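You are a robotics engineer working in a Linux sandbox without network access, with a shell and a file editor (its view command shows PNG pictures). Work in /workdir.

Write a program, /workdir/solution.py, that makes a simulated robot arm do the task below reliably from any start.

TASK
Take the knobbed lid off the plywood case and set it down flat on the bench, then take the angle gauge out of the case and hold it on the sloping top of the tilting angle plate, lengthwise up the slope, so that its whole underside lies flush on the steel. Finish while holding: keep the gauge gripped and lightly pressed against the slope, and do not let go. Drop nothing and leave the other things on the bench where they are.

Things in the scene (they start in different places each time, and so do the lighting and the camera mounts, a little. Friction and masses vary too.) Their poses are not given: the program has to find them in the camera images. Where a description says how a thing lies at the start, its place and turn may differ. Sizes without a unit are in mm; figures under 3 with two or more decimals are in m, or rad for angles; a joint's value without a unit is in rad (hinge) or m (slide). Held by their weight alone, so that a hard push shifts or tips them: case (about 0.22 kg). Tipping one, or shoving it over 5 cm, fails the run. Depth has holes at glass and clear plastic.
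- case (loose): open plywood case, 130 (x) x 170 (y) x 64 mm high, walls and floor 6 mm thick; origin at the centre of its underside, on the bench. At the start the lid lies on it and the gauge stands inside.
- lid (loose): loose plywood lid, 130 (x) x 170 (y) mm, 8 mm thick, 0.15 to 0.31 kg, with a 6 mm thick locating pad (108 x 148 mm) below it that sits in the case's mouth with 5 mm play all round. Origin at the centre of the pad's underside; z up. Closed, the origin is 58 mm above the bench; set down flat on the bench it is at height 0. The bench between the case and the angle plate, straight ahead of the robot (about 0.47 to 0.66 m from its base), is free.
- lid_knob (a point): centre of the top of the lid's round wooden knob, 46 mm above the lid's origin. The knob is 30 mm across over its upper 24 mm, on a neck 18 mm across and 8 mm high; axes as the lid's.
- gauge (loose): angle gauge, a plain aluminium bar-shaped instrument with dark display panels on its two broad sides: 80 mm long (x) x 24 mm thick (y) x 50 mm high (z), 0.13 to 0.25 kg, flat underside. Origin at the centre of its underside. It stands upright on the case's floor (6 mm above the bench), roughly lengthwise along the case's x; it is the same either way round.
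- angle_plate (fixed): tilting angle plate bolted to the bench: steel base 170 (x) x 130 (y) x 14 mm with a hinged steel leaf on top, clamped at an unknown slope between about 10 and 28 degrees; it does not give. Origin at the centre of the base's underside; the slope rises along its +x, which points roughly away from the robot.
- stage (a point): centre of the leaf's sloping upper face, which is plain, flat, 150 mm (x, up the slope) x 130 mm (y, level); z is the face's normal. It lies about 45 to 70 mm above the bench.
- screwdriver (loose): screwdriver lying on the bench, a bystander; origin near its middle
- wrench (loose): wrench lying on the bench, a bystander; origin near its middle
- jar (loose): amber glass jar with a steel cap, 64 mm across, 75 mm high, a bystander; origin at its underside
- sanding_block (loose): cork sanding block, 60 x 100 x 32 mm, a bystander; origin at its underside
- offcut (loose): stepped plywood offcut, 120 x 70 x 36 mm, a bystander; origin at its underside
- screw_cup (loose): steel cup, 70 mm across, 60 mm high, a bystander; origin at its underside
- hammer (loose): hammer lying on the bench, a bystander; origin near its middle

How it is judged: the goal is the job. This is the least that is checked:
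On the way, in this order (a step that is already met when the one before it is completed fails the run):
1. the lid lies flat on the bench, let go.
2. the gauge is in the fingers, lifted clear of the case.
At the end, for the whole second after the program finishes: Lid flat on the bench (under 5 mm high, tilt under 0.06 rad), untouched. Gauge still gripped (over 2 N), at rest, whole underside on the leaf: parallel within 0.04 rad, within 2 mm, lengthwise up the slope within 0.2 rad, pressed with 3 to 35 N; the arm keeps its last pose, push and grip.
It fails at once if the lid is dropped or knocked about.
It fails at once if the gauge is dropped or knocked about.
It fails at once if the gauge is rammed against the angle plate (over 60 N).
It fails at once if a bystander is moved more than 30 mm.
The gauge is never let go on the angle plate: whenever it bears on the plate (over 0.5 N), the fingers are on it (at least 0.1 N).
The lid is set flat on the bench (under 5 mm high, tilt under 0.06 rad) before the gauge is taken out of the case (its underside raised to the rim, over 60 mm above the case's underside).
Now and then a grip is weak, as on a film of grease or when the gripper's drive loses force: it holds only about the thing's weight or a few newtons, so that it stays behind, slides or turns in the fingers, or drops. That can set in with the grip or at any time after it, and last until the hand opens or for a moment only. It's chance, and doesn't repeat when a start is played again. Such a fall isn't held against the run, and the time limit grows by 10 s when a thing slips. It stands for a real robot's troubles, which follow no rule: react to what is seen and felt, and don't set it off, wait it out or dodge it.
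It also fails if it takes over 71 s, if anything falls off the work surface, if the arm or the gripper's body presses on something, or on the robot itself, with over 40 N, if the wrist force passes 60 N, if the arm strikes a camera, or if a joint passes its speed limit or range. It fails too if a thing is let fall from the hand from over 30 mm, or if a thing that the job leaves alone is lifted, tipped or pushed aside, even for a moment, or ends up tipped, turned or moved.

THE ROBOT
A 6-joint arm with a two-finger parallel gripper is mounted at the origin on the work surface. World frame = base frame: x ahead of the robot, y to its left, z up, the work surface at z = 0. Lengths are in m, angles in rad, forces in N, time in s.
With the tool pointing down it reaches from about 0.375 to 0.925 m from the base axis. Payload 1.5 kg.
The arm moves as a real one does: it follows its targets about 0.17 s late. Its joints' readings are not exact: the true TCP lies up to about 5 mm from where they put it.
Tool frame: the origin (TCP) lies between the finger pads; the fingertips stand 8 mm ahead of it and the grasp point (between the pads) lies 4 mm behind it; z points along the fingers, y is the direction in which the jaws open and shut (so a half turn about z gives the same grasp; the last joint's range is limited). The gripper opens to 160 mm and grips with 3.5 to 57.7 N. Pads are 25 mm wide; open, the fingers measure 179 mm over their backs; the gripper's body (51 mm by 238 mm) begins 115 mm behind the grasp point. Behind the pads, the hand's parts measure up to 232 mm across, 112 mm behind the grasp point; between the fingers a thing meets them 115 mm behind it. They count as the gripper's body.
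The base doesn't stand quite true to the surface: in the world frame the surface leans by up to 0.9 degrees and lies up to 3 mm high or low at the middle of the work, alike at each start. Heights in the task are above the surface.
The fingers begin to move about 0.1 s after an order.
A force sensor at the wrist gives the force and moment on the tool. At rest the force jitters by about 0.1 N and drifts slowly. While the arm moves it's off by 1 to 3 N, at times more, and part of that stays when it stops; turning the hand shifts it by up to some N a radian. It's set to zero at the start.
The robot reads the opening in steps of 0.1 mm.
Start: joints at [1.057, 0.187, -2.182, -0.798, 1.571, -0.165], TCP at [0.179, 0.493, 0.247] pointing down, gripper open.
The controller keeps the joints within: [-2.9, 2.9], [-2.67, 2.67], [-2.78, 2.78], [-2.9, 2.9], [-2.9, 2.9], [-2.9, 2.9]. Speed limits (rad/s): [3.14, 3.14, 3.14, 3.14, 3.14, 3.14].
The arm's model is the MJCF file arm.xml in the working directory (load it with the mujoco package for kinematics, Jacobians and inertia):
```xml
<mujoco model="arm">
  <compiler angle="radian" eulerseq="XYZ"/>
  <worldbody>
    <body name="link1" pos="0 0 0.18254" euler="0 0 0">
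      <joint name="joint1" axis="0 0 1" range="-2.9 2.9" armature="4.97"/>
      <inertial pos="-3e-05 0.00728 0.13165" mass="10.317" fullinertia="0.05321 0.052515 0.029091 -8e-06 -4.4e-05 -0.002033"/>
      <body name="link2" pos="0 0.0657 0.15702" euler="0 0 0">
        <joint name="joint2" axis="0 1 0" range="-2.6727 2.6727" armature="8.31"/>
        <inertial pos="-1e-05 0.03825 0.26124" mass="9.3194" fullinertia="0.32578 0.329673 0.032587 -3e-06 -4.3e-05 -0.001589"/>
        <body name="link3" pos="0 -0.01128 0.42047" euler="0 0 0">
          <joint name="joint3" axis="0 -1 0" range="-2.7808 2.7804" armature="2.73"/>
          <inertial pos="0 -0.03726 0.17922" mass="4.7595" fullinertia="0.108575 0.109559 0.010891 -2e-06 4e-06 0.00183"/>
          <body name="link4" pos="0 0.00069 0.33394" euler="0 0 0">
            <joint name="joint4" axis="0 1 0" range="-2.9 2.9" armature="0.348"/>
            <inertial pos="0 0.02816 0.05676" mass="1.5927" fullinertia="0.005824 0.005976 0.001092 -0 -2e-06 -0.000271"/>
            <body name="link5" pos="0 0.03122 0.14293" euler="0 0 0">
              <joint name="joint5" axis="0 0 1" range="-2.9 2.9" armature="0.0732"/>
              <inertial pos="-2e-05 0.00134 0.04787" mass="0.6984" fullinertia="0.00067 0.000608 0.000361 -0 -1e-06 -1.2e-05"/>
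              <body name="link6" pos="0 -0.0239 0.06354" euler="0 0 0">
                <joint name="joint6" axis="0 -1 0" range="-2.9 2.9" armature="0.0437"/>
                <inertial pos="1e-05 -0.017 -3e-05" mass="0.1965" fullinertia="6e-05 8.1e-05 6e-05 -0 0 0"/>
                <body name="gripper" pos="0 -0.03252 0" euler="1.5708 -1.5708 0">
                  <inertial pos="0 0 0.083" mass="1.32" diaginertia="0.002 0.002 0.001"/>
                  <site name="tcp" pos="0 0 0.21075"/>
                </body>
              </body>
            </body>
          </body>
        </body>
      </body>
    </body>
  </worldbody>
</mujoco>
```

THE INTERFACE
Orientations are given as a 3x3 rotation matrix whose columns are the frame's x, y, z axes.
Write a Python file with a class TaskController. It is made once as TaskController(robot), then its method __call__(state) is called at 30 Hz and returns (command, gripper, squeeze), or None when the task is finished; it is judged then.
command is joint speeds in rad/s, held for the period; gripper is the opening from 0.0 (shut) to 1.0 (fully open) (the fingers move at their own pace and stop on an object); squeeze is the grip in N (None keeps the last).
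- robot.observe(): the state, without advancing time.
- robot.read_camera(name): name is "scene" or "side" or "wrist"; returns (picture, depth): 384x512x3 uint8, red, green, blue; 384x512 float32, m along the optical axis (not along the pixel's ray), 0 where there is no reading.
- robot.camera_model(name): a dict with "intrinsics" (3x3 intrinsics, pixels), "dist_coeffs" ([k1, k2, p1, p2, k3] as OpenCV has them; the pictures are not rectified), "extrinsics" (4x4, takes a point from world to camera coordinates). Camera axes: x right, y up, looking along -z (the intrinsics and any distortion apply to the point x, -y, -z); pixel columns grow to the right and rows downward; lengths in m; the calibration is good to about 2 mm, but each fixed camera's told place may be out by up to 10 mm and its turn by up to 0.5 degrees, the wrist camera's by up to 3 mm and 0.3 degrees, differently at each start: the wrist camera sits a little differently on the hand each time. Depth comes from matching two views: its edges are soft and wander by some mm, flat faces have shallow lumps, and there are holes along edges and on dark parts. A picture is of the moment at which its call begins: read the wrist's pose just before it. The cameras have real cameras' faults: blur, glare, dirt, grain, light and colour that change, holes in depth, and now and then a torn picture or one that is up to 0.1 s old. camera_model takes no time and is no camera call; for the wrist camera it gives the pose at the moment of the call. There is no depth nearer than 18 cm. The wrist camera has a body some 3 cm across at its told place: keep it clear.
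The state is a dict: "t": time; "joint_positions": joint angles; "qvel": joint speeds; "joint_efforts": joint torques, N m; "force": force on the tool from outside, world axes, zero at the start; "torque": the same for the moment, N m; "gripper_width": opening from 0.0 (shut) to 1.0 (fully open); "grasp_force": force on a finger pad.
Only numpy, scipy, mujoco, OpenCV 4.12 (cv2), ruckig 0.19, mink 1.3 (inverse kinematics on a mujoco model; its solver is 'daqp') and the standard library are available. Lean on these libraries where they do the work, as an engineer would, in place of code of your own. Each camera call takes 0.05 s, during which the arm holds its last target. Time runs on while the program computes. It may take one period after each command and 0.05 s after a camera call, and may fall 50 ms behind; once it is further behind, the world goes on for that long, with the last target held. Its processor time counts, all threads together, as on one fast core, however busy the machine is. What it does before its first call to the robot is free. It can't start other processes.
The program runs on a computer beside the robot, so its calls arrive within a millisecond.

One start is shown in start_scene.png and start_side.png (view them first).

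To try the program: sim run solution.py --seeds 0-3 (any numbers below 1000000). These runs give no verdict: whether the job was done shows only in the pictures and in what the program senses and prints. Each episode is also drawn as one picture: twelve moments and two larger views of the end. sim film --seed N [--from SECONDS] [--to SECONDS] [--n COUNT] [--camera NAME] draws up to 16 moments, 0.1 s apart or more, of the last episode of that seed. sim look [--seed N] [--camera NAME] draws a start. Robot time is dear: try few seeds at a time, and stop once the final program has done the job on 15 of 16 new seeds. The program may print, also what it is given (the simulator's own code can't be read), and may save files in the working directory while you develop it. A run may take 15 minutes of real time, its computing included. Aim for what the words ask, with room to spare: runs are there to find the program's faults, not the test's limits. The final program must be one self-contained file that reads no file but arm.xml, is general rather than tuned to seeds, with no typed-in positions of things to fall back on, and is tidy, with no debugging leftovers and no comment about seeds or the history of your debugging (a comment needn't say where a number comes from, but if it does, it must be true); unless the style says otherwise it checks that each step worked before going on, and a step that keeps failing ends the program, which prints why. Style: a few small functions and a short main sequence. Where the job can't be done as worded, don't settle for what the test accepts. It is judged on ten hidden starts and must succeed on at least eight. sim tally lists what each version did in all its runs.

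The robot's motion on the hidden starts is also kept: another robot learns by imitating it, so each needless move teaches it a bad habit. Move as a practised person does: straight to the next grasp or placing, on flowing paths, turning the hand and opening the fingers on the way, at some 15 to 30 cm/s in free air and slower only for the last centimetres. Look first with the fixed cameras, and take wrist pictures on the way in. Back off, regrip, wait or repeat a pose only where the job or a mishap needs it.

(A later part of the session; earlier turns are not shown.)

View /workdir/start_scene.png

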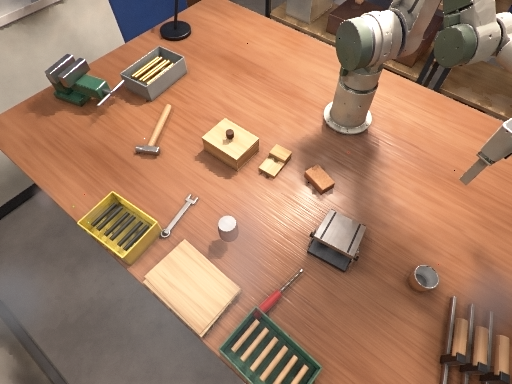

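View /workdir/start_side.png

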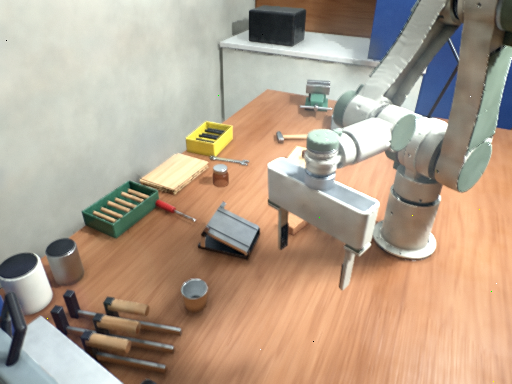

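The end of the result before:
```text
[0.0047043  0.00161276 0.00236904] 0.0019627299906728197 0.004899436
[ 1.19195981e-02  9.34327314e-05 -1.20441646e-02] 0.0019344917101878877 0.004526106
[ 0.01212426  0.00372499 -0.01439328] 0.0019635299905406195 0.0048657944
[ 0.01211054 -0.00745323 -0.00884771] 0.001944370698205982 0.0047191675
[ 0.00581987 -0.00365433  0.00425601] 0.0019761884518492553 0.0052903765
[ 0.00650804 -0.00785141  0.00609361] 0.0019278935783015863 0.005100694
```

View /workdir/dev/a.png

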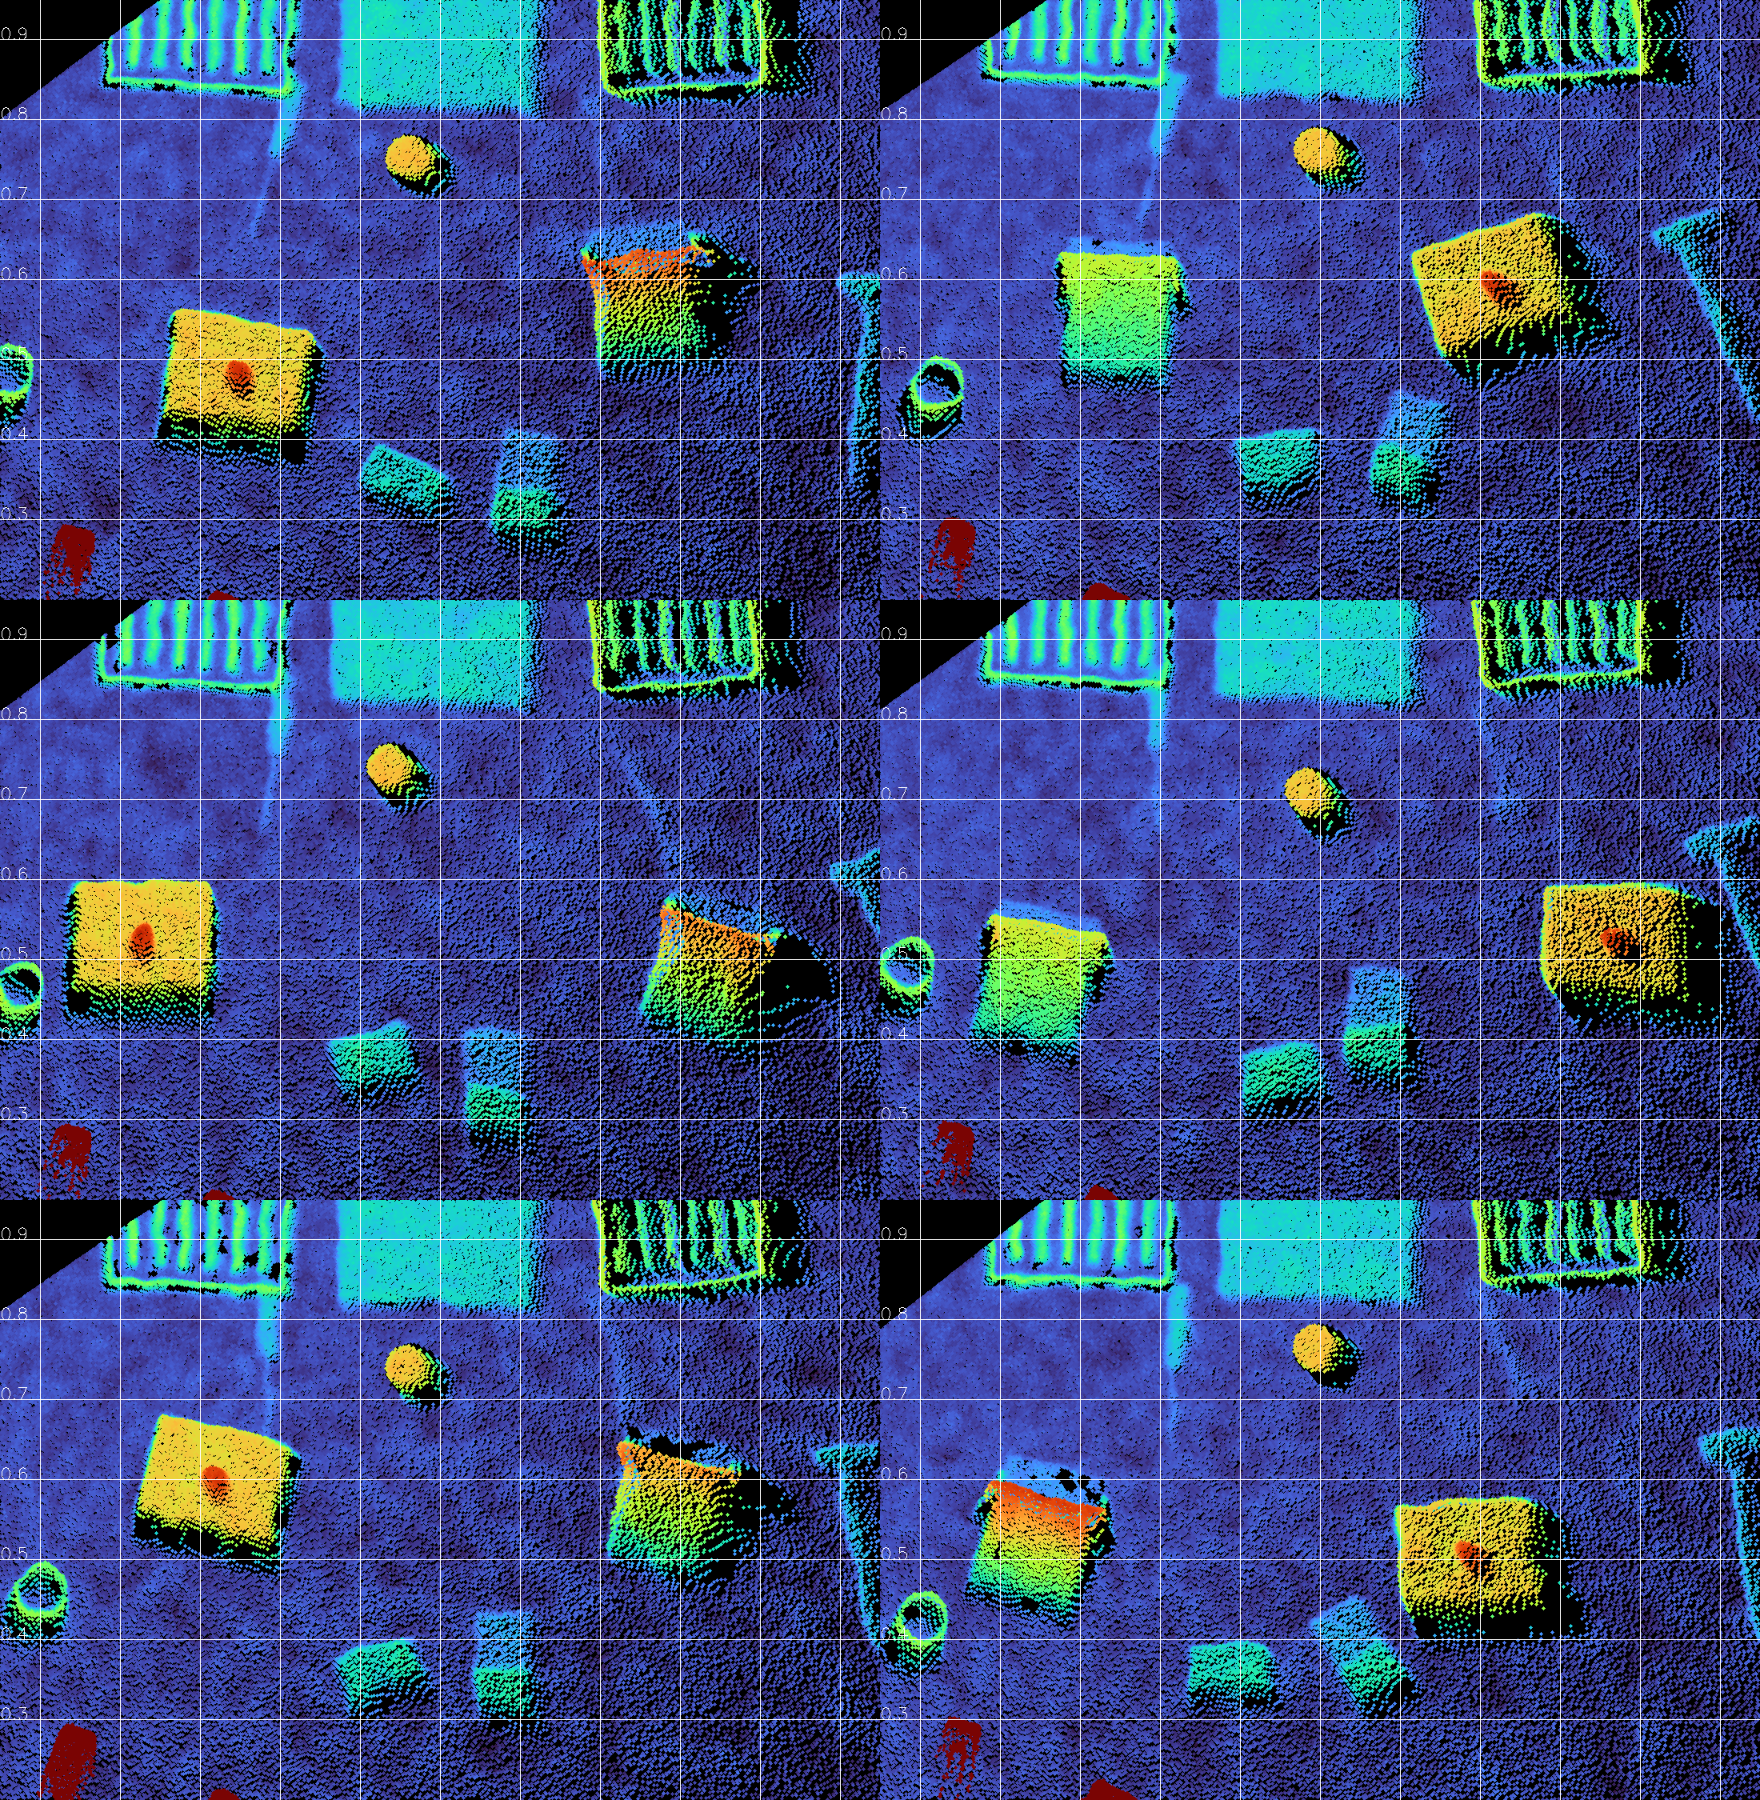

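```bash
cd /workdir; cat > solution.py <<'E'
"""Take the lid off the case, then hold the angle gauge flush on the angle plate."""
from dataclasses import dataclass

import cv2
import mink
import mujoco
import numpy as np
import ruckig
from scipy import ndimage
from scipy.spatial.transform import Rotation

DT = 1 / 30
JAW = 0.160
UP = np.array([0.0, 0.0, 1.0])
FLIP = np.diag([1.0, -1.0, -1.0])
LID = np.array([0.130, 0.170])
LEAF = np.array([0.150, 0.130])
GAUGE = np.array([0.080, 0.024, 0.050])
LID_TOP = 0.014
LID_CLOSED = 0.058
KNOB_TOP = 0.046
FREE_BAND = (0.47, 0.66)
LID_GRIP = 0.028
GAUGE_GRIP = 0.022
FAST, NEAR, CREEP = 0.28, 0.12, 0.015
SQUEEZE = 40.0
PRESS = 12.0


class Failure(Exception):
    pass


@dataclass
class Frame:
    p: np.ndarray
    R: np.ndarray

    def local(self, pts):
        return (pts - self.p) @ self.R

    def shifted(self, x=0.0, y=0.0, z=0.0):
        return Frame(self.p + self.R @ (x, y, z), self.R)

    def vector(self):
        return np.r_[self.p, Rotation.from_matrix(self.R).as_euler("ZYX")]

    @staticmethod
    def of(vector):
        return Frame(vector[:3].copy(), Rotation.from_euler("ZYX", vector[3:]).as_matrix())


def axes(normal, ahead):
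    x = ahead - normal * (ahead @ normal)
    x = x / np.linalg.norm(x)
    return np.column_stack([x, np.cross(normal, x), normal])


def heading(yaw):
    return np.array([np.cos(yaw), np.sin(yaw), 0.0])


def read_cloud(robot, name, step=1):
    model = robot.camera_model(name)
    depth = robot.read_camera(name)[1][::step, ::step]
    v, u = np.nonzero(depth)
    d, K = depth[v, u], model["intrinsics"]
    xy = np.column_stack([(u * step - K[0, 2]) / K[0, 0], (v * step - K[1, 2]) / K[1, 1]])
    pts = np.column_stack([xy[:, 0] * d, -xy[:, 1] * d, -d])
    to_world = np.linalg.inv(model["extrinsics"])
    return pts @ to_world[:3, :3].T + to_world[:3, 3]


def thin(pts, count):
    return pts[::max(1, len(pts) // count)]


def refit_plane(pts, plane, bands):
    for band in bands:
        near = pts[abs(plane.local(pts)[:, 2]) < band]
        if len(near) < 30:
            return None
        centre = near.mean(0)
        normal = np.linalg.eigh(np.cov(near.T))[1][:, 0]
        plane = Frame(centre, axes(normal * np.sign(normal[2]), plane.R[:, 0]))
    return plane


def main_plane(pts, band, max_tilt=0.6):
    few = thin(pts, 500)
    a, b, c = few[np.random.default_rng(0).integers(len(few), size=(3, 150))]
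    n = np.cross(b - a, c - a)
    n /= np.linalg.norm(n, axis=1, keepdims=True) + 1e-12
    votes = (abs(few @ n.T - (a * n).sum(1)) < band).sum(0) * (abs(n[:, 2]) > np.cos(max_tilt))
    i = votes.argmax()
    if not votes[i]:
        return None
    return refit_plane(thin(pts, 4000), Frame(a[i], axes(n[i] * np.sign(n[i, 2]), heading(0))), [band] * 3)


def blobs(pts, cell, min_points):
    if len(pts) < min_points:
        return []
    ij = ((pts[:, :2] - pts[:, :2].min(0)) / cell).astype(int)
    grid = np.zeros(ij.max(0) + 1, bool)
    grid[tuple(ij.T)] = True
    labels = ndimage.label(grid, np.ones((3, 3)))[0][tuple(ij.T)]
    sizes = np.bincount(labels)
    return [pts[labels == i] for i in np.argsort(-sizes) if sizes[i] >= min_points]


def outline(pts, plane, band, cell, yaws):
    local = plane.local(pts)
    face = blobs(local[abs(local[:, 2]) < band], cell, 30)
    if not face:
        return None, None
    xy = thin(face[0], 1200)[:, :2]
    c, s = np.cos(yaws), np.sin(yaws)
    lo, hi = np.percentile([xy @ [c, s], xy @ [-s, c]], [2, 98], axis=1)
    i = (hi - lo).prod(0).argmin()
    turned = Frame(plane.p, plane.R @ Rotation.from_euler("z", yaws[i]).as_matrix())
    return turned.shifted(*(lo + hi)[:, i] / 2), (hi - lo)[:, i] / 0.96


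def quarter(face, size, want):
    if (size[0] > size[1]) != (want[0] > want[1]):
        face, size = Frame(face.p, axes(face.R[:, 2], face.R[:, 1])), size[::-1]
    if face.R[0, 0] < 0:
        face = Frame(face.p, face.R * (-1, -1, 1))
    return face, size


QUARTER = np.radians(np.arange(-45, 45, 1.0))


def survey(pts):
    reach = np.hypot(pts[:, 0], pts[:, 1])
    pts = pts[(pts[:, 0] > 0.25) & (reach < 0.95) & (abs(pts[:, 2]) < 0.17)]
    bench = main_plane(pts, 0.005, 0.05)
    height = bench.local(pts)[:, 2]
    lids, leaves = [], []
    for blob in blobs(pts[height > 0.024], 0.005, 250):
        plane = main_plane(blob, 0.004)
        if plane is None:
            continue
        tilt = np.arccos(plane.R[:, 2] @ bench.R[:, 2])
        if tilt < 0.11:
            face, size = outline(blob, plane, 0.005, 0.006, QUARTER)
            if face:
                face, size = quarter(face, size, LID)
                lids.append((abs(size - LID).sum() + 4 * abs(bench.local(face.p)[2] - LID_CLOSED - LID_TOP), face))
        else:
            plane.R = axes(plane.R[:, 2], bench.R[:, 2])
            face, size = outline(blob, plane, 0.005, 0.006, np.zeros(1))
            if face and 0.035 < bench.local(face.p)[2] < 0.085:
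                leaves.append((abs(size - LEAF).sum(), face))
    print("survey", [(round(s, 3), f.vector()) for s, f in lids], [(round(s, 3), f.vector()) for s, f in leaves])
    lid, leaf = (min(found, key=lambda f: f[0])[1] for found in (lids, leaves))
    return bench, lid, leaf, pts[(height > 0.010)]


def free_spot(bench, case, leaf, clutter):
    xs = np.arange(FREE_BAND[0] + LID[0] / 2 + 0.015, FREE_BAND[1] - LID[0] / 2 - 0.01, 0.01)
    ys = np.linspace(case.p[1], leaf.p[1], 50)
    spots = np.stack(np.meshgrid(xs, ys), -1).reshape(-1, 2)
    near = clutter[(abs(clutter[:, :2] - spots.mean(0)) < (0.2, 0.4)).all(1), :2]
    near = np.unique(np.round(near / 0.008), axis=0) * 0.008
    gaps = np.sort((abs(near - spots[:, None]) - LID / 2).max(2), axis=1)[:, 2]
    i = (np.minimum(gaps, 0.05) - 0.03 * np.linalg.norm(spots - case.p[:2], axis=1)).argmax()
    print("spot", spots[i], gaps[i])
    p = np.r_[spots[i], 0.0]
    return Frame(p - UP * bench.local(p)[2], bench.R)


def around(pts, frame, radius):
    return pts[np.linalg.norm(pts[:, :2] - frame.p[:2], axis=1) < radius]


def find_knob(pts, guess):
    """guess: lid top face."""
    pts = around(pts, guess, 0.14)
    plane = refit_plane(thin(around(pts, guess, 0.06), 3000), guess, [0.02, 0.006, 0.003])
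    if plane is None:
        return None
    face, size = outline(pts, plane, 0.004, 0.004, QUARTER)
    local = plane.local(around(pts, guess, 0.06))
    top = blobs(local[abs(local[:, 2] - (KNOB_TOP - LID_TOP)) < 0.004], 0.004, 30)
    if not top or face is None:
        return None
    face, size = quarter(face, size, LID)
    centre = np.percentile(top[0][:, :2], [5, 95], axis=0).mean(0)
    found = Frame(plane.shifted(*centre).p, face.R)
    print("knob", found.vector(), face.p - found.p, size, len(top[0]), np.median(top[0][:, 2]))
    return found


def find_gauge(pts, case):
    """case: frame at the underside."""
    bench = refit_plane(thin(pts, 4000), case, [0.015, 0.005, 0.003])
    if bench is None:
        return None
    local = case.local(pts)
    inside = pts[(abs(local[:, :2]) < LID / 2 - 0.014).all(1)]
    plane = bench.shifted(z=0.056)
    face, size = outline(inside, plane, 0.004, 0.003, QUARTER)
    if face is None:
        return None
    face, size = quarter(face, size, GAUGE)
    print("gauge", face.vector(), size, case.local(face.p))
    return face


def find_leaf(pts, guess):
    local = guess.local(pts)
    inner = pts[(abs(local[:, :2]) < LEAF / 2 - 0.018).all(1)]
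    plane = refit_plane(thin(inner, 4000), guess, [0.018, 0.006, 0.003, 0.002])
    if plane is None:
        return None
    plane.R = axes(plane.R[:, 2], UP)
    face, size = outline(around(pts, guess, 0.13), plane, 0.003, 0.004, np.zeros(1))
    print("leaf", face.vector(), size, len(inner))
    return face


class Arm:
    def __init__(self):
        self.model = mujoco.MjModel.from_xml_path("arm.xml")
        self.wanted = mink.Configuration(self.model)
        self.sensed = mink.Configuration(self.model)
        self.task = mink.FrameTask("tcp", "site", position_cost=1.0, orientation_cost=0.3)
        self.limits = [mink.ConfigurationLimit(self.model)]
        self.strokes = []
        self.base = None
        self.opening, self.squeeze = JAW, SQUEEZE

    def sense(self, state):
        self.state = state
        self.sensed.update(state["joint_positions"])
        tcp = self.sensed.get_transform_frame_to_world("tcp", "site")
        self.pose = Frame(tcp.translation(), tcp.rotation().as_matrix() @ FLIP)
        self.force, self.torque = np.array(state["force"]), np.array(state["torque"])
        self.width = state["gripper_width"] * JAW
        if self.base is None:
            self.wanted.update(state["joint_positions"])
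            self.base = self.pose.vector()
            self.target = self.base.copy()

    @property
    def goal(self):
        return Frame.of(self.base + sum(s[0] for s in self.strokes))

    def go(self, goal, speed=FAST):
        delta = goal.vector() - self.goal.vector()
        length = max(np.linalg.norm(delta[:3]), 0.25 * np.linalg.norm(delta[3:]), 1e-5)
        plan, profile = ruckig.InputParameter(1), ruckig.Trajectory(1)
        plan.current_position, plan.target_position = [0.0], [length]
        plan.max_velocity, plan.max_acceleration, plan.max_jerk = [speed], [0.7], [4.0]
        ruckig.Ruckig(1).calculate(plan, profile)
        self.strokes.append([delta, length, profile, 0.0])

    def time_left(self):
        return max([s[2].duration - s[3] for s in self.strokes], default=0.0)

    def until(self, left=0.0):
        while self.time_left() > left:
            yield

    def halt(self, pose=None):
        self.strokes = []
        self.base = self.target.copy() if pose is None else pose.vector()

    def command(self):
        self.target = self.base.copy()
        for s in list(self.strokes):
            s[3] += DT
            if s[3] >= s[2].duration:
                self.base = self.base + s[0]
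                self.target += s[0]
                self.strokes = [o for o in self.strokes if o is not s]
            else:
                self.target += s[0] * s[2].at_time(s[3])[0][0] / s[1]
        f = Frame.of(self.target)
        self.task.set_target(mink.SE3.from_rotation_and_translation(mink.SO3.from_matrix(f.R @ FLIP), f.p))
        before = self.wanted.q.copy()
        for _ in range(2):
            self.wanted.integrate_inplace(mink.solve_ik(self.wanted, [self.task], DT, "daqp", 1e-6, limits=self.limits), DT)
        speeds = (self.wanted.q - before) / DT
        speeds /= max(1.0, abs(speeds).max() / 2.5)
        self.wanted.update(before + speeds * DT)
        return speeds, self.opening / JAW, self.squeeze


def pause(seconds):
    for _ in range(round(seconds / DT)):
        yield


class TaskController:
    def __init__(self, robot):
        self.robot, self.arm = robot, Arm()
        self.script = self.run()

    def __call__(self, state):
        self.arm.sense(state)
        try:
            next(self.script)
        except StopIteration:
            return None
        except Failure as why:
            print("Stopped:", why)
            return None
        return self.arm.command()

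    def mark(self, s):
        a = self.arm
        print(round(a.state["t"], 2), s, a.pose.vector(), "err", a.pose.vector() - a.target, a.force, a.torque, round(a.width, 4), round(a.state["grasp_force"], 1))

    def approach(self, find, guess, above, grip):
        arm = self.arm
        arm.go(guess.shifted(z=above))
        yield from arm.until(0.1)
        for k in range(3):
            seen = find(read_cloud(self.robot, "wrist", 2), guess)
            yield from pause(0.2)
        return seen

    def touch(self, goal, limit):
        arm = self.arm
        arm.go(goal, CREEP)
        yield from pause(0.3)
        tare = arm.force.copy(), arm.torque.copy()
        while arm.time_left():
            if (arm.force - tare[0]) @ goal.R[:, 2] > limit:
                arm.halt(Frame.of(arm.target).shifted(z=CREEP * 0.15))
                return tare
            yield
        raise Failure("no contact")

    def run(self):
        arm, robot = self.arm, self.robot
        bench, lid, leaf, clutter = survey(read_cloud(robot, "scene"))
        spot = free_spot(bench, lid, leaf, clutter)
        yield
        lid = Frame(lid.p, axes(bench.R[:, 2], lid.R[:, 0]))
        arm.opening = 0.07
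        lid = yield from self.approach(find_knob, lid, 0.10, 0)
        self.mark("hover")
        grip = lid.shifted(z=LID_GRIP - LID_TOP)
        arm.go(grip, NEAR)
        yield from arm.until()
        yield from pause(0.2)
        self.mark("at knob")
        arm.opening = 0
        yield from pause(0.8)
        self.mark("closed")
        case = lid.shifted(z=-LID_CLOSED - LID_TOP)
        arm.go(grip.shifted(z=0.035), NEAR)
        yield from arm.until(0.15)
        spot = Frame(spot.p - UP * case.local(spot.p)[2], axes(case.R[:, 2], heading(0)))
        arm.go(spot.shifted(z=LID_GRIP + LID_CLOSED + 0.035))
        yield from arm.until(0.3)
        self.mark("carry")
        arm.go(spot.shifted(z=LID_GRIP + 0.012), NEAR)
        yield from arm.until(0.1)
        yield from self.touch(spot.shifted(z=LID_GRIP - 0.012), 4)
        self.mark("touch")
        yield from pause(0.2)
        arm.opening = 0.06
        yield from pause(0.4)
        self.mark("open")
        arm.go(arm.goal.shifted(z=0.11))
        yield from arm.until(0.35)
        top = case.shifted(z=0.056)
        gauge = yield from self.approach(lambda p, g: find_gauge(p, case), top, 0.08, 0)
        arm.go(gauge.shifted(z=0.03), NEAR)
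        yield from arm.until(0.2)
        grip = gauge.shifted(z=GAUGE_GRIP - GAUGE[2])
        arm.go(grip, NEAR)
        yield from arm.until()
        yield from pause(0.2)
        self.mark("at gauge")
        arm.opening = 0
        yield from pause(0.8)
        self.mark("closed")
        arm.go(grip.shifted(z=0.11))
        yield from arm.until(0.2)
        read_cloud(robot, "wrist")
        leaf = yield from self.approach(find_leaf, leaf, 0.075, 0)
        arm.go(leaf.shifted(z=GAUGE_GRIP + 0.01), NEAR)
        yield from arm.until(0.1)
        f0, t0 = yield from self.touch(leaf.shifted(z=GAUGE_GRIP - 0.012), 3)
        self.mark("touch")
        for i in range(60):
            f = (arm.force - f0) @ leaf.R
            arm.halt(arm.goal.shifted(z=np.clip((f[2] - PRESS) * 0.00001, -0.0001, 0.0001)))
            if i % 6 == 0:
                print(f, (arm.torque - t0) @ leaf.R, leaf.local(arm.pose.p))
            yield
        read_cloud(robot, "wrist")
E
cat > dev/hook.py <<'E'


import pickle as _pk, os as _os, time as _time
np.set_printoptions(precision=4, suppress=True, linewidth=200)
class _Spy:
    def __init__(s, r): s.r=r; s.pics=[]
    def observe(s): return s.r.observe()
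    def camera_model(s,n): return s.r.camera_model(n)
    def read_camera(s,n):
        m=s.r.camera_model(n); st=s.r.observe(); o=s.r.read_camera(n); s.pics.append((n,st,m,o)); return o
_TC=TaskController
class TaskController(_TC):
    def __init__(s, robot):
        s.spy=_Spy(robot); s.log=[]; _TC.__init__(s,s.spy); s.saved=False
        s.name='/workdir/dev/log_%03d.pkl'%len([f for f in _os.listdir('/workdir/dev') if f.startswith('log_')])
        open(s.name,'wb').close(); print(s.name)
    def __call__(s, st):
        try: o=_TC.__call__(s,st)
        except Exception:
            import traceback; print(traceback.format_exc()); o=None
        s.log.append(dict(st,pose=s.arm.pose.vector(),target=s.arm.target.copy(),opening=s.arm.opening,q=s.arm.wanted.q.copy()))
        if o is None: _pk.dump((s.log,s.spy.pics),open(s.name,'wb'))
        return o
E
cat > dev/go.sh <<'E'
cd /workdir; cat solution.py dev/hook.py > dev/run.py; sim run dev/run.py --seeds $1
E
time sh dev/go.sh 0-1
```

```text
seed 0: ran (23.37 s, 0.44 s of it while the program computed)
  peaks (forces smoothed over 0.04 s; joint_speed as a share of its limit): {'wrist_N': 10.28, 'joint_speed': 0.25}
  printed:
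    /workdir/dev/log_000.pkl
    survey [(np.float64(0.241), array([ 0.8841,  0.0034,  0.0345, -0.0001, -0.0115,  0.0105])), (np.float64(0.016), array([ 0.4897,  0.2537,  0.0768, -0.157 ,  0.0065,  0.0143])), (np.float64(0.21), array([ 0.5698,  0.7052,  0.0874, -1.3265,  0.0074,  0.0286])), (np.float64(0.188), array([ 0.8563, -0.2459,  0.0497, -0.5411,  0.0167, -0.0022])), (np.float64(0.246), array([ 0.8504,  0.2871,  0.0474,  0.2965, -0.0161,  0.0138])), (np.float64(0.324), array([ 0.3538,  0.0453,  0.0331, -0.3321,  0.0195, -0.0227])), (np.float64(0.218), array([ 0.7537,  0.0401,  0.08  , -0.873 , -0.0094, -0.0243]))] [(np.float64(0.139), array([ 0.3356, -0.8511,  0.0568,  1.6945, -0.133 , -0.0053])), (np.float64(0.002), array([ 0.5651, -0.2545,  0.0685,  0.1452, -0.4777,  0.0013])), (np.float64(0.14), array([ 0.4827,  0.5429,  0.0497, -2.9647, -0.1319, -0.001 ]))]
    spot [0.55   0.0048] 0.054248189655584964
    knob [ 0.4966  0.254   0.0749 -0.1222 -0.0151  0.0053] [ 0.0022 -0.0013  0.    ] [0.1213 0.1681] 306 0.031806214683645535
    knob [ 0.4965  0.2534  0.0749 -0.1746 -0.0145  0.0065] [0.0036 0.001  0.0001] [0.1198 0.1667] 305 0.03186927847276084
    knob [ 0.4965  0.2534  0.0749 -0.1047 -0.0138  0.0041] [ 0.0019 -0.0008  0.    ] [0.1245 0.1654] 294 0.03178980382713684
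    3.08 hover [ 0.4946  0.2555  0.1812 -0.1568 -0.0169  0.0091] err [ 0.0055  0.0021  0.0044  0.0003 -0.0123  0.0064] [ 6.085  -7.1321 -0.0082] [-0.2574 -0.1697 -0.0797] 0.07 0.0
    4.38 at knob [ 0.5029  0.2555  0.0935 -0.1052 -0.0278  0.0105] err [ 0.0066  0.0022  0.0046 -0.0005 -0.014   0.0064] [ 5.7951 -6.8062  0.2201] [-0.2474 -0.1671 -0.0738] 0.07 0.0
    5.18 closed [ 0.5027  0.2549  0.0929 -0.1049 -0.0282  0.0086] err [ 0.0064  0.0016  0.004  -0.0001 -0.0144  0.0045] [ 4.1794 -7.564   4.212 ] [-0.6543  0.3155 -0.076 ] 0.0293 40.0
    6.92 carry [ 0.5451  0.0475  0.128  -0.0215 -0.0279  0.0008] err [-0.0003  0.029   0.004  -0.0156 -0.0138 -0.002 ] [ 4.8728 -6.8793 -0.9418] [-0.3376 -0.1748 -0.0764] 0.0293 40.0
    8.75 touch [ 0.5562  0.0038  0.0363  0.0001 -0.0292  0.0007] err [ 0.0066 -0.0009  0.0059  0.0001 -0.0151 -0.0019] [ 4.3391 -5.7255  3.8822] [-0.1298  0.2587 -0.0797] 0.0293 40.0
    9.35 open [ 0.5562  0.0037  0.0359  0.     -0.0284  0.0004] err [ 0.0066 -0.001   0.0032  0.0001 -0.0142 -0.0022] [ 6.0721 -6.0697  0.3639] [-0.2241 -0.1651 -0.0691] 0.0596 0.0
    gauge [ 0.4885  0.2442  0.0589 -0.1221 -0.0139  0.0054] [0.0636 0.0226] [-0.0072 -0.0101  0.0561]
    gauge [ 0.4968  0.2435  0.0589 -0.1571 -0.0136  0.006 ] [0.0788 0.0218] [ 0.0011 -0.0099  0.056 ]
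    gauge [ 0.4987  0.2432  0.0589 -0.1571 -0.0133  0.0059] [0.0745 0.0217] [ 0.0031 -0.01    0.056 ]
    13.8 at gauge [ 0.5055  0.2453  0.035  -0.1571 -0.0266  0.0125] err [ 0.0063  0.0021  0.0041 -0.0001 -0.0133  0.0066] [ 5.8473 -7.4061  0.5267] [-0.2506 -0.1792 -0.0822] 0.06 0.0
    14.6 closed [ 0.5055  0.2454  0.0346 -0.1572 -0.0269  0.0129] err [ 0.0064  0.0021  0.0036 -0.0002 -0.0137  0.007 ] [ 4.4835 -7.2769  4.2904] [-0.4139  0.2065 -0.0876] 0.0239 39.9
    leaf [ 0.5832 -0.2578  0.0743  0.1328 -0.4816  0.    ] [0.138  0.1314] 3408
    leaf [ 0.5847 -0.2573  0.075   0.1303 -0.4823  0.    ] [0.1348 0.131 ] 3196
    leaf [ 0.585  -0.2573  0.0753  0.1352 -0.4778  0.    ] [0.1337 0.1309] 3150
    19.93 touch [ 0.5779 -0.2622  0.101   0.1411 -0.4877 -0.0126] err [ 0.0028 -0.0035  0.0063  0.0059 -0.01   -0.0126] [ 1.6013 -4.9786  5.2469] [-0.1275  0.754  -0.0585] 0.0239 39.9
    [-1.2674  0.5286  4.8965] [0.1617 0.1166 0.0289] [ 0.005  -0.0039  0.0264]
    [-0.5574  0.3151  7.4327] [ 0.1474 -0.0302 -0.0013] [ 0.006  -0.0046  0.0263]
    [ 0.5062 -0.4206  7.9759] [-0.0627 -0.324   0.0005] [ 0.0059 -0.0046  0.0263]
    [ 0.9491 -0.6029  7.7824] [-0.112  -0.4088 -0.0251] [ 0.006  -0.0046  0.0263]
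    [ 0.6007 -0.529   8.3427] [-0.1293 -0.3617 -0.0125] [ 0.006  -0.0046  0.0263]
    [ 0.3425 -0.7763  9.1128] [-0.1136 -0.3186 -0.0186] [ 0.006  -0.0046  0.0263]
    [-0.0366 -0.3902 11.2695] [-0.0178 -0.2616 -0.0044] [ 0.0059 -0.0046  0.0263]
    [ 0.1654 -0.3885 11.8807] [ 0.0158 -0.2543 -0.0024] [ 0.0059 -0.0046  0.0263]
    [-0.06   -0.1018 12.1791] [ 0.0273 -0.239   0.0041] [ 0.0059 -0.0046  0.0263]
    [-0.159  -0.2188 11.961 ] [ 0.0227 -0.2417 -0.0101] [ 0.0059 -0.0046  0.0263]
seed 1: ran (24.56 s, 0.49 s of it while the program computed)
  peaks (forces smoothed over 0.04 s; joint_speed as a share of its limit): {'wrist_N': 11.13, 'joint_speed': 0.3}
  printed:
    /workdir/dev/log_001.pkl
    survey [(np.float64(0.26), array([ 0.8914,  0.0052,  0.026 , -0.0176, -0.0178,  0.0041])), (np.float64(0.014), array([ 0.5989, -0.2107,  0.066 ,  0.2793,  0.0023, -0.0003])), (np.float64(0.207), array([ 0.5923,  0.6558,  0.0756, -1.3109,  0.0101,  0.0448])), (np.float64(0.163), array([ 0.345 , -0.8499,  0.0439, -1.4664,  0.0729,  0.0497])), (np.float64(0.174), array([ 0.8633, -0.2707,  0.045 , -0.3657,  0.0374,  0.0057])), (np.float64(0.321), array([0.3782, 0.0534, 0.022 , 0.105 , 0.0091, 0.0166])), (np.float64(0.264), array([0.4663, 0.4778, 0.0409, 0.733 , 0.0197, 0.0311])), (np.float64(0.209), array([ 0.7639,  0.0061,  0.0704, -0.0017,  0.0117, -0.0338]))] [(np.float64(0.002), array([ 0.5583,  0.2542,  0.0413, -0.0261, -0.2058,  0.001 ]))]
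    spot [0.58  0.017] 0.052004578380951974
    knob [ 0.5969 -0.2128  0.0774  0.4015 -0.0116 -0.0106] [ 0.0032 -0.0008  0.0001] [0.1242 0.1649] 338 0.03184158982645654
    knob [ 0.5965 -0.2128  0.0774  0.4015 -0.0114 -0.0088] [ 0.0039 -0.0002  0.0001] [0.1242 0.1652] 337 0.03182922901389588
    knob [ 0.5964 -0.2123  0.0774  0.4189 -0.0108 -0.0091] [ 0.0043 -0.0012  0.0001] [0.1252 0.1637] 329 0.03179469379961103
    4.76 hover [ 0.6028 -0.2132  0.1706  0.2798 -0.0215 -0.0121] err [ 0.0051 -0.0025  0.0046  0.0005 -0.01   -0.0095] [-4.4929 -0.8053 -0.2206] [-0.0278  0.0658 -0.0234] 0.07 0.0
    5.96 at knob [ 0.6022 -0.2152  0.0966  0.4186 -0.0206 -0.0212] err [ 0.006  -0.003   0.0052 -0.0003 -0.0098 -0.0121] [-4.0036 -0.8209  0.0494] [-0.0181  0.0337 -0.0043] 0.07 0.0
    6.76 closed [ 0.6018 -0.2147  0.0958  0.4193 -0.0204 -0.0198] err [ 0.0057 -0.0025  0.0044  0.0003 -0.0096 -0.0107] [-5.2249  1.0993  3.5498] [ 0.6077  0.4328 -0.0219] 0.0293 40.0
    8.39 carry [ 0.5882 -0.0317  0.1294  0.0908 -0.0252 -0.0069] err [ 0.0086 -0.0329  0.004   0.0612 -0.0118 -0.0026] [-5.3597 -0.0393 -2.2875] [ 0.0904  0.0447 -0.0408] 0.0293 40.0
    10.36 touch [ 0.5865  0.0163  0.0361  0.0002 -0.0294 -0.0062] err [ 0.0069 -0.0008  0.0064  0.0001 -0.0158 -0.0023] [-7.4625  0.178   2.6477] [-0.0402  0.5479 -0.0252] 0.0293 40.0
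    10.96 open [ 0.5864  0.0164  0.0355  0.0002 -0.0284 -0.0058] err [ 0.0068 -0.0007  0.0035  0.0002 -0.0148 -0.0019] [-5.4952  0.1729  0.1292] [-0.0249  0.0779 -0.0251] 0.0596 0.0
    gauge [ 0.5925 -0.2155  0.0617  0.2618 -0.0123 -0.0083] [0.0786 0.0218] [-0.005  -0.0012  0.0563]
    gauge [ 0.592  -0.2166  0.0617  0.2967 -0.0123 -0.009 ] [0.0791 0.0228] [-0.006  -0.002   0.0563]
    gauge [ 0.5922 -0.2165  0.0617  0.2793 -0.0119 -0.0091] [0.0795 0.0229] [-0.0057 -0.002   0.0563]
    15.28 at gauge [ 0.5985 -0.2197  0.0384  0.2796 -0.0228 -0.0196] err [ 0.0059 -0.0031  0.0048  0.0003 -0.0109 -0.0105] [-4.7509 -0.4265 -0.1869] [-0.0246  0.064  -0.0137] 0.06 0.0
    16.07 closed [ 0.5985 -0.2196  0.0379  0.2796 -0.023  -0.0195] err [ 0.0059 -0.003   0.0042  0.0004 -0.0111 -0.0104] [-5.9114 -0.0186  3.0268] [ 0.246   0.3682 -0.0126] 0.0239 39.9
    leaf [ 0.5703  0.2563  0.0535 -0.0358 -0.1974  0.    ] [0.12   0.1306] 3060
    leaf [ 0.564   0.2568  0.0522 -0.0344 -0.1984  0.    ] [0.1328 0.129 ] 3244
    leaf [ 0.5635  0.2568  0.052  -0.0375 -0.1992 -0.    ] [0.1338 0.1297] 3184
    21.21 touch [ 0.5644  0.2588  0.0794 -0.0388 -0.2126  0.0051] err [ 0.0051  0.0019  0.0064 -0.0013 -0.0134  0.0051] [-11.753   -0.266    4.1502] [-0.2485  1.1501 -0.0932] 0.0239 39.9
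    [-3.6866 -0.2875  7.2882] [-0.2854  0.7684 -0.0103] [0.0062 0.0021 0.0267]
    [-0.1495  0.2391  4.8636] [-0.0838  0.2389 -0.0002] [0.0073 0.0025 0.0267]
    [0.6345 0.5347 6.0223] [ 0.0365 -0.0061 -0.0177] [0.0073 0.0025 0.0268]
    [0.974  0.4363 6.3872] [ 0.0314 -0.06   -0.0124] [0.0073 0.0025 0.0267]
    [-0.3139  0.3602 10.7735] [-0.0979  0.2842 -0.033 ] [0.0074 0.0025 0.0267]
    [-0.9711  0.1617 12.5603] [-0.1654  0.4288 -0.0324] [0.0073 0.0026 0.0267]
    [-1.1645  0.2312 12.6255] [-0.1815  0.4531 -0.0465] [0.0073 0.0025 0.0267]
    [-0.9446  0.1314 12.754 ] [-0.1612  0.4678 -0.0188] [0.0073 0.0025 0.0267]
    [-0.9137  0.2294 12.6323] [-0.1767  0.4511 -0.0283] [0.0073 0.0025 0.0267]
    [-0.9527  0.1155 12.6857] [-0.1717  0.4561 -0.0241] [0.0073 0.0025 0.0267]
seed 0 drawn, picture: /workdir/pics/film_8_0.png
seed 1 drawn, picture: /workdir/pics/film_8_1.png
2 run

real	0m52.189s
user	0m0.060s
sys	0m0.036s
```

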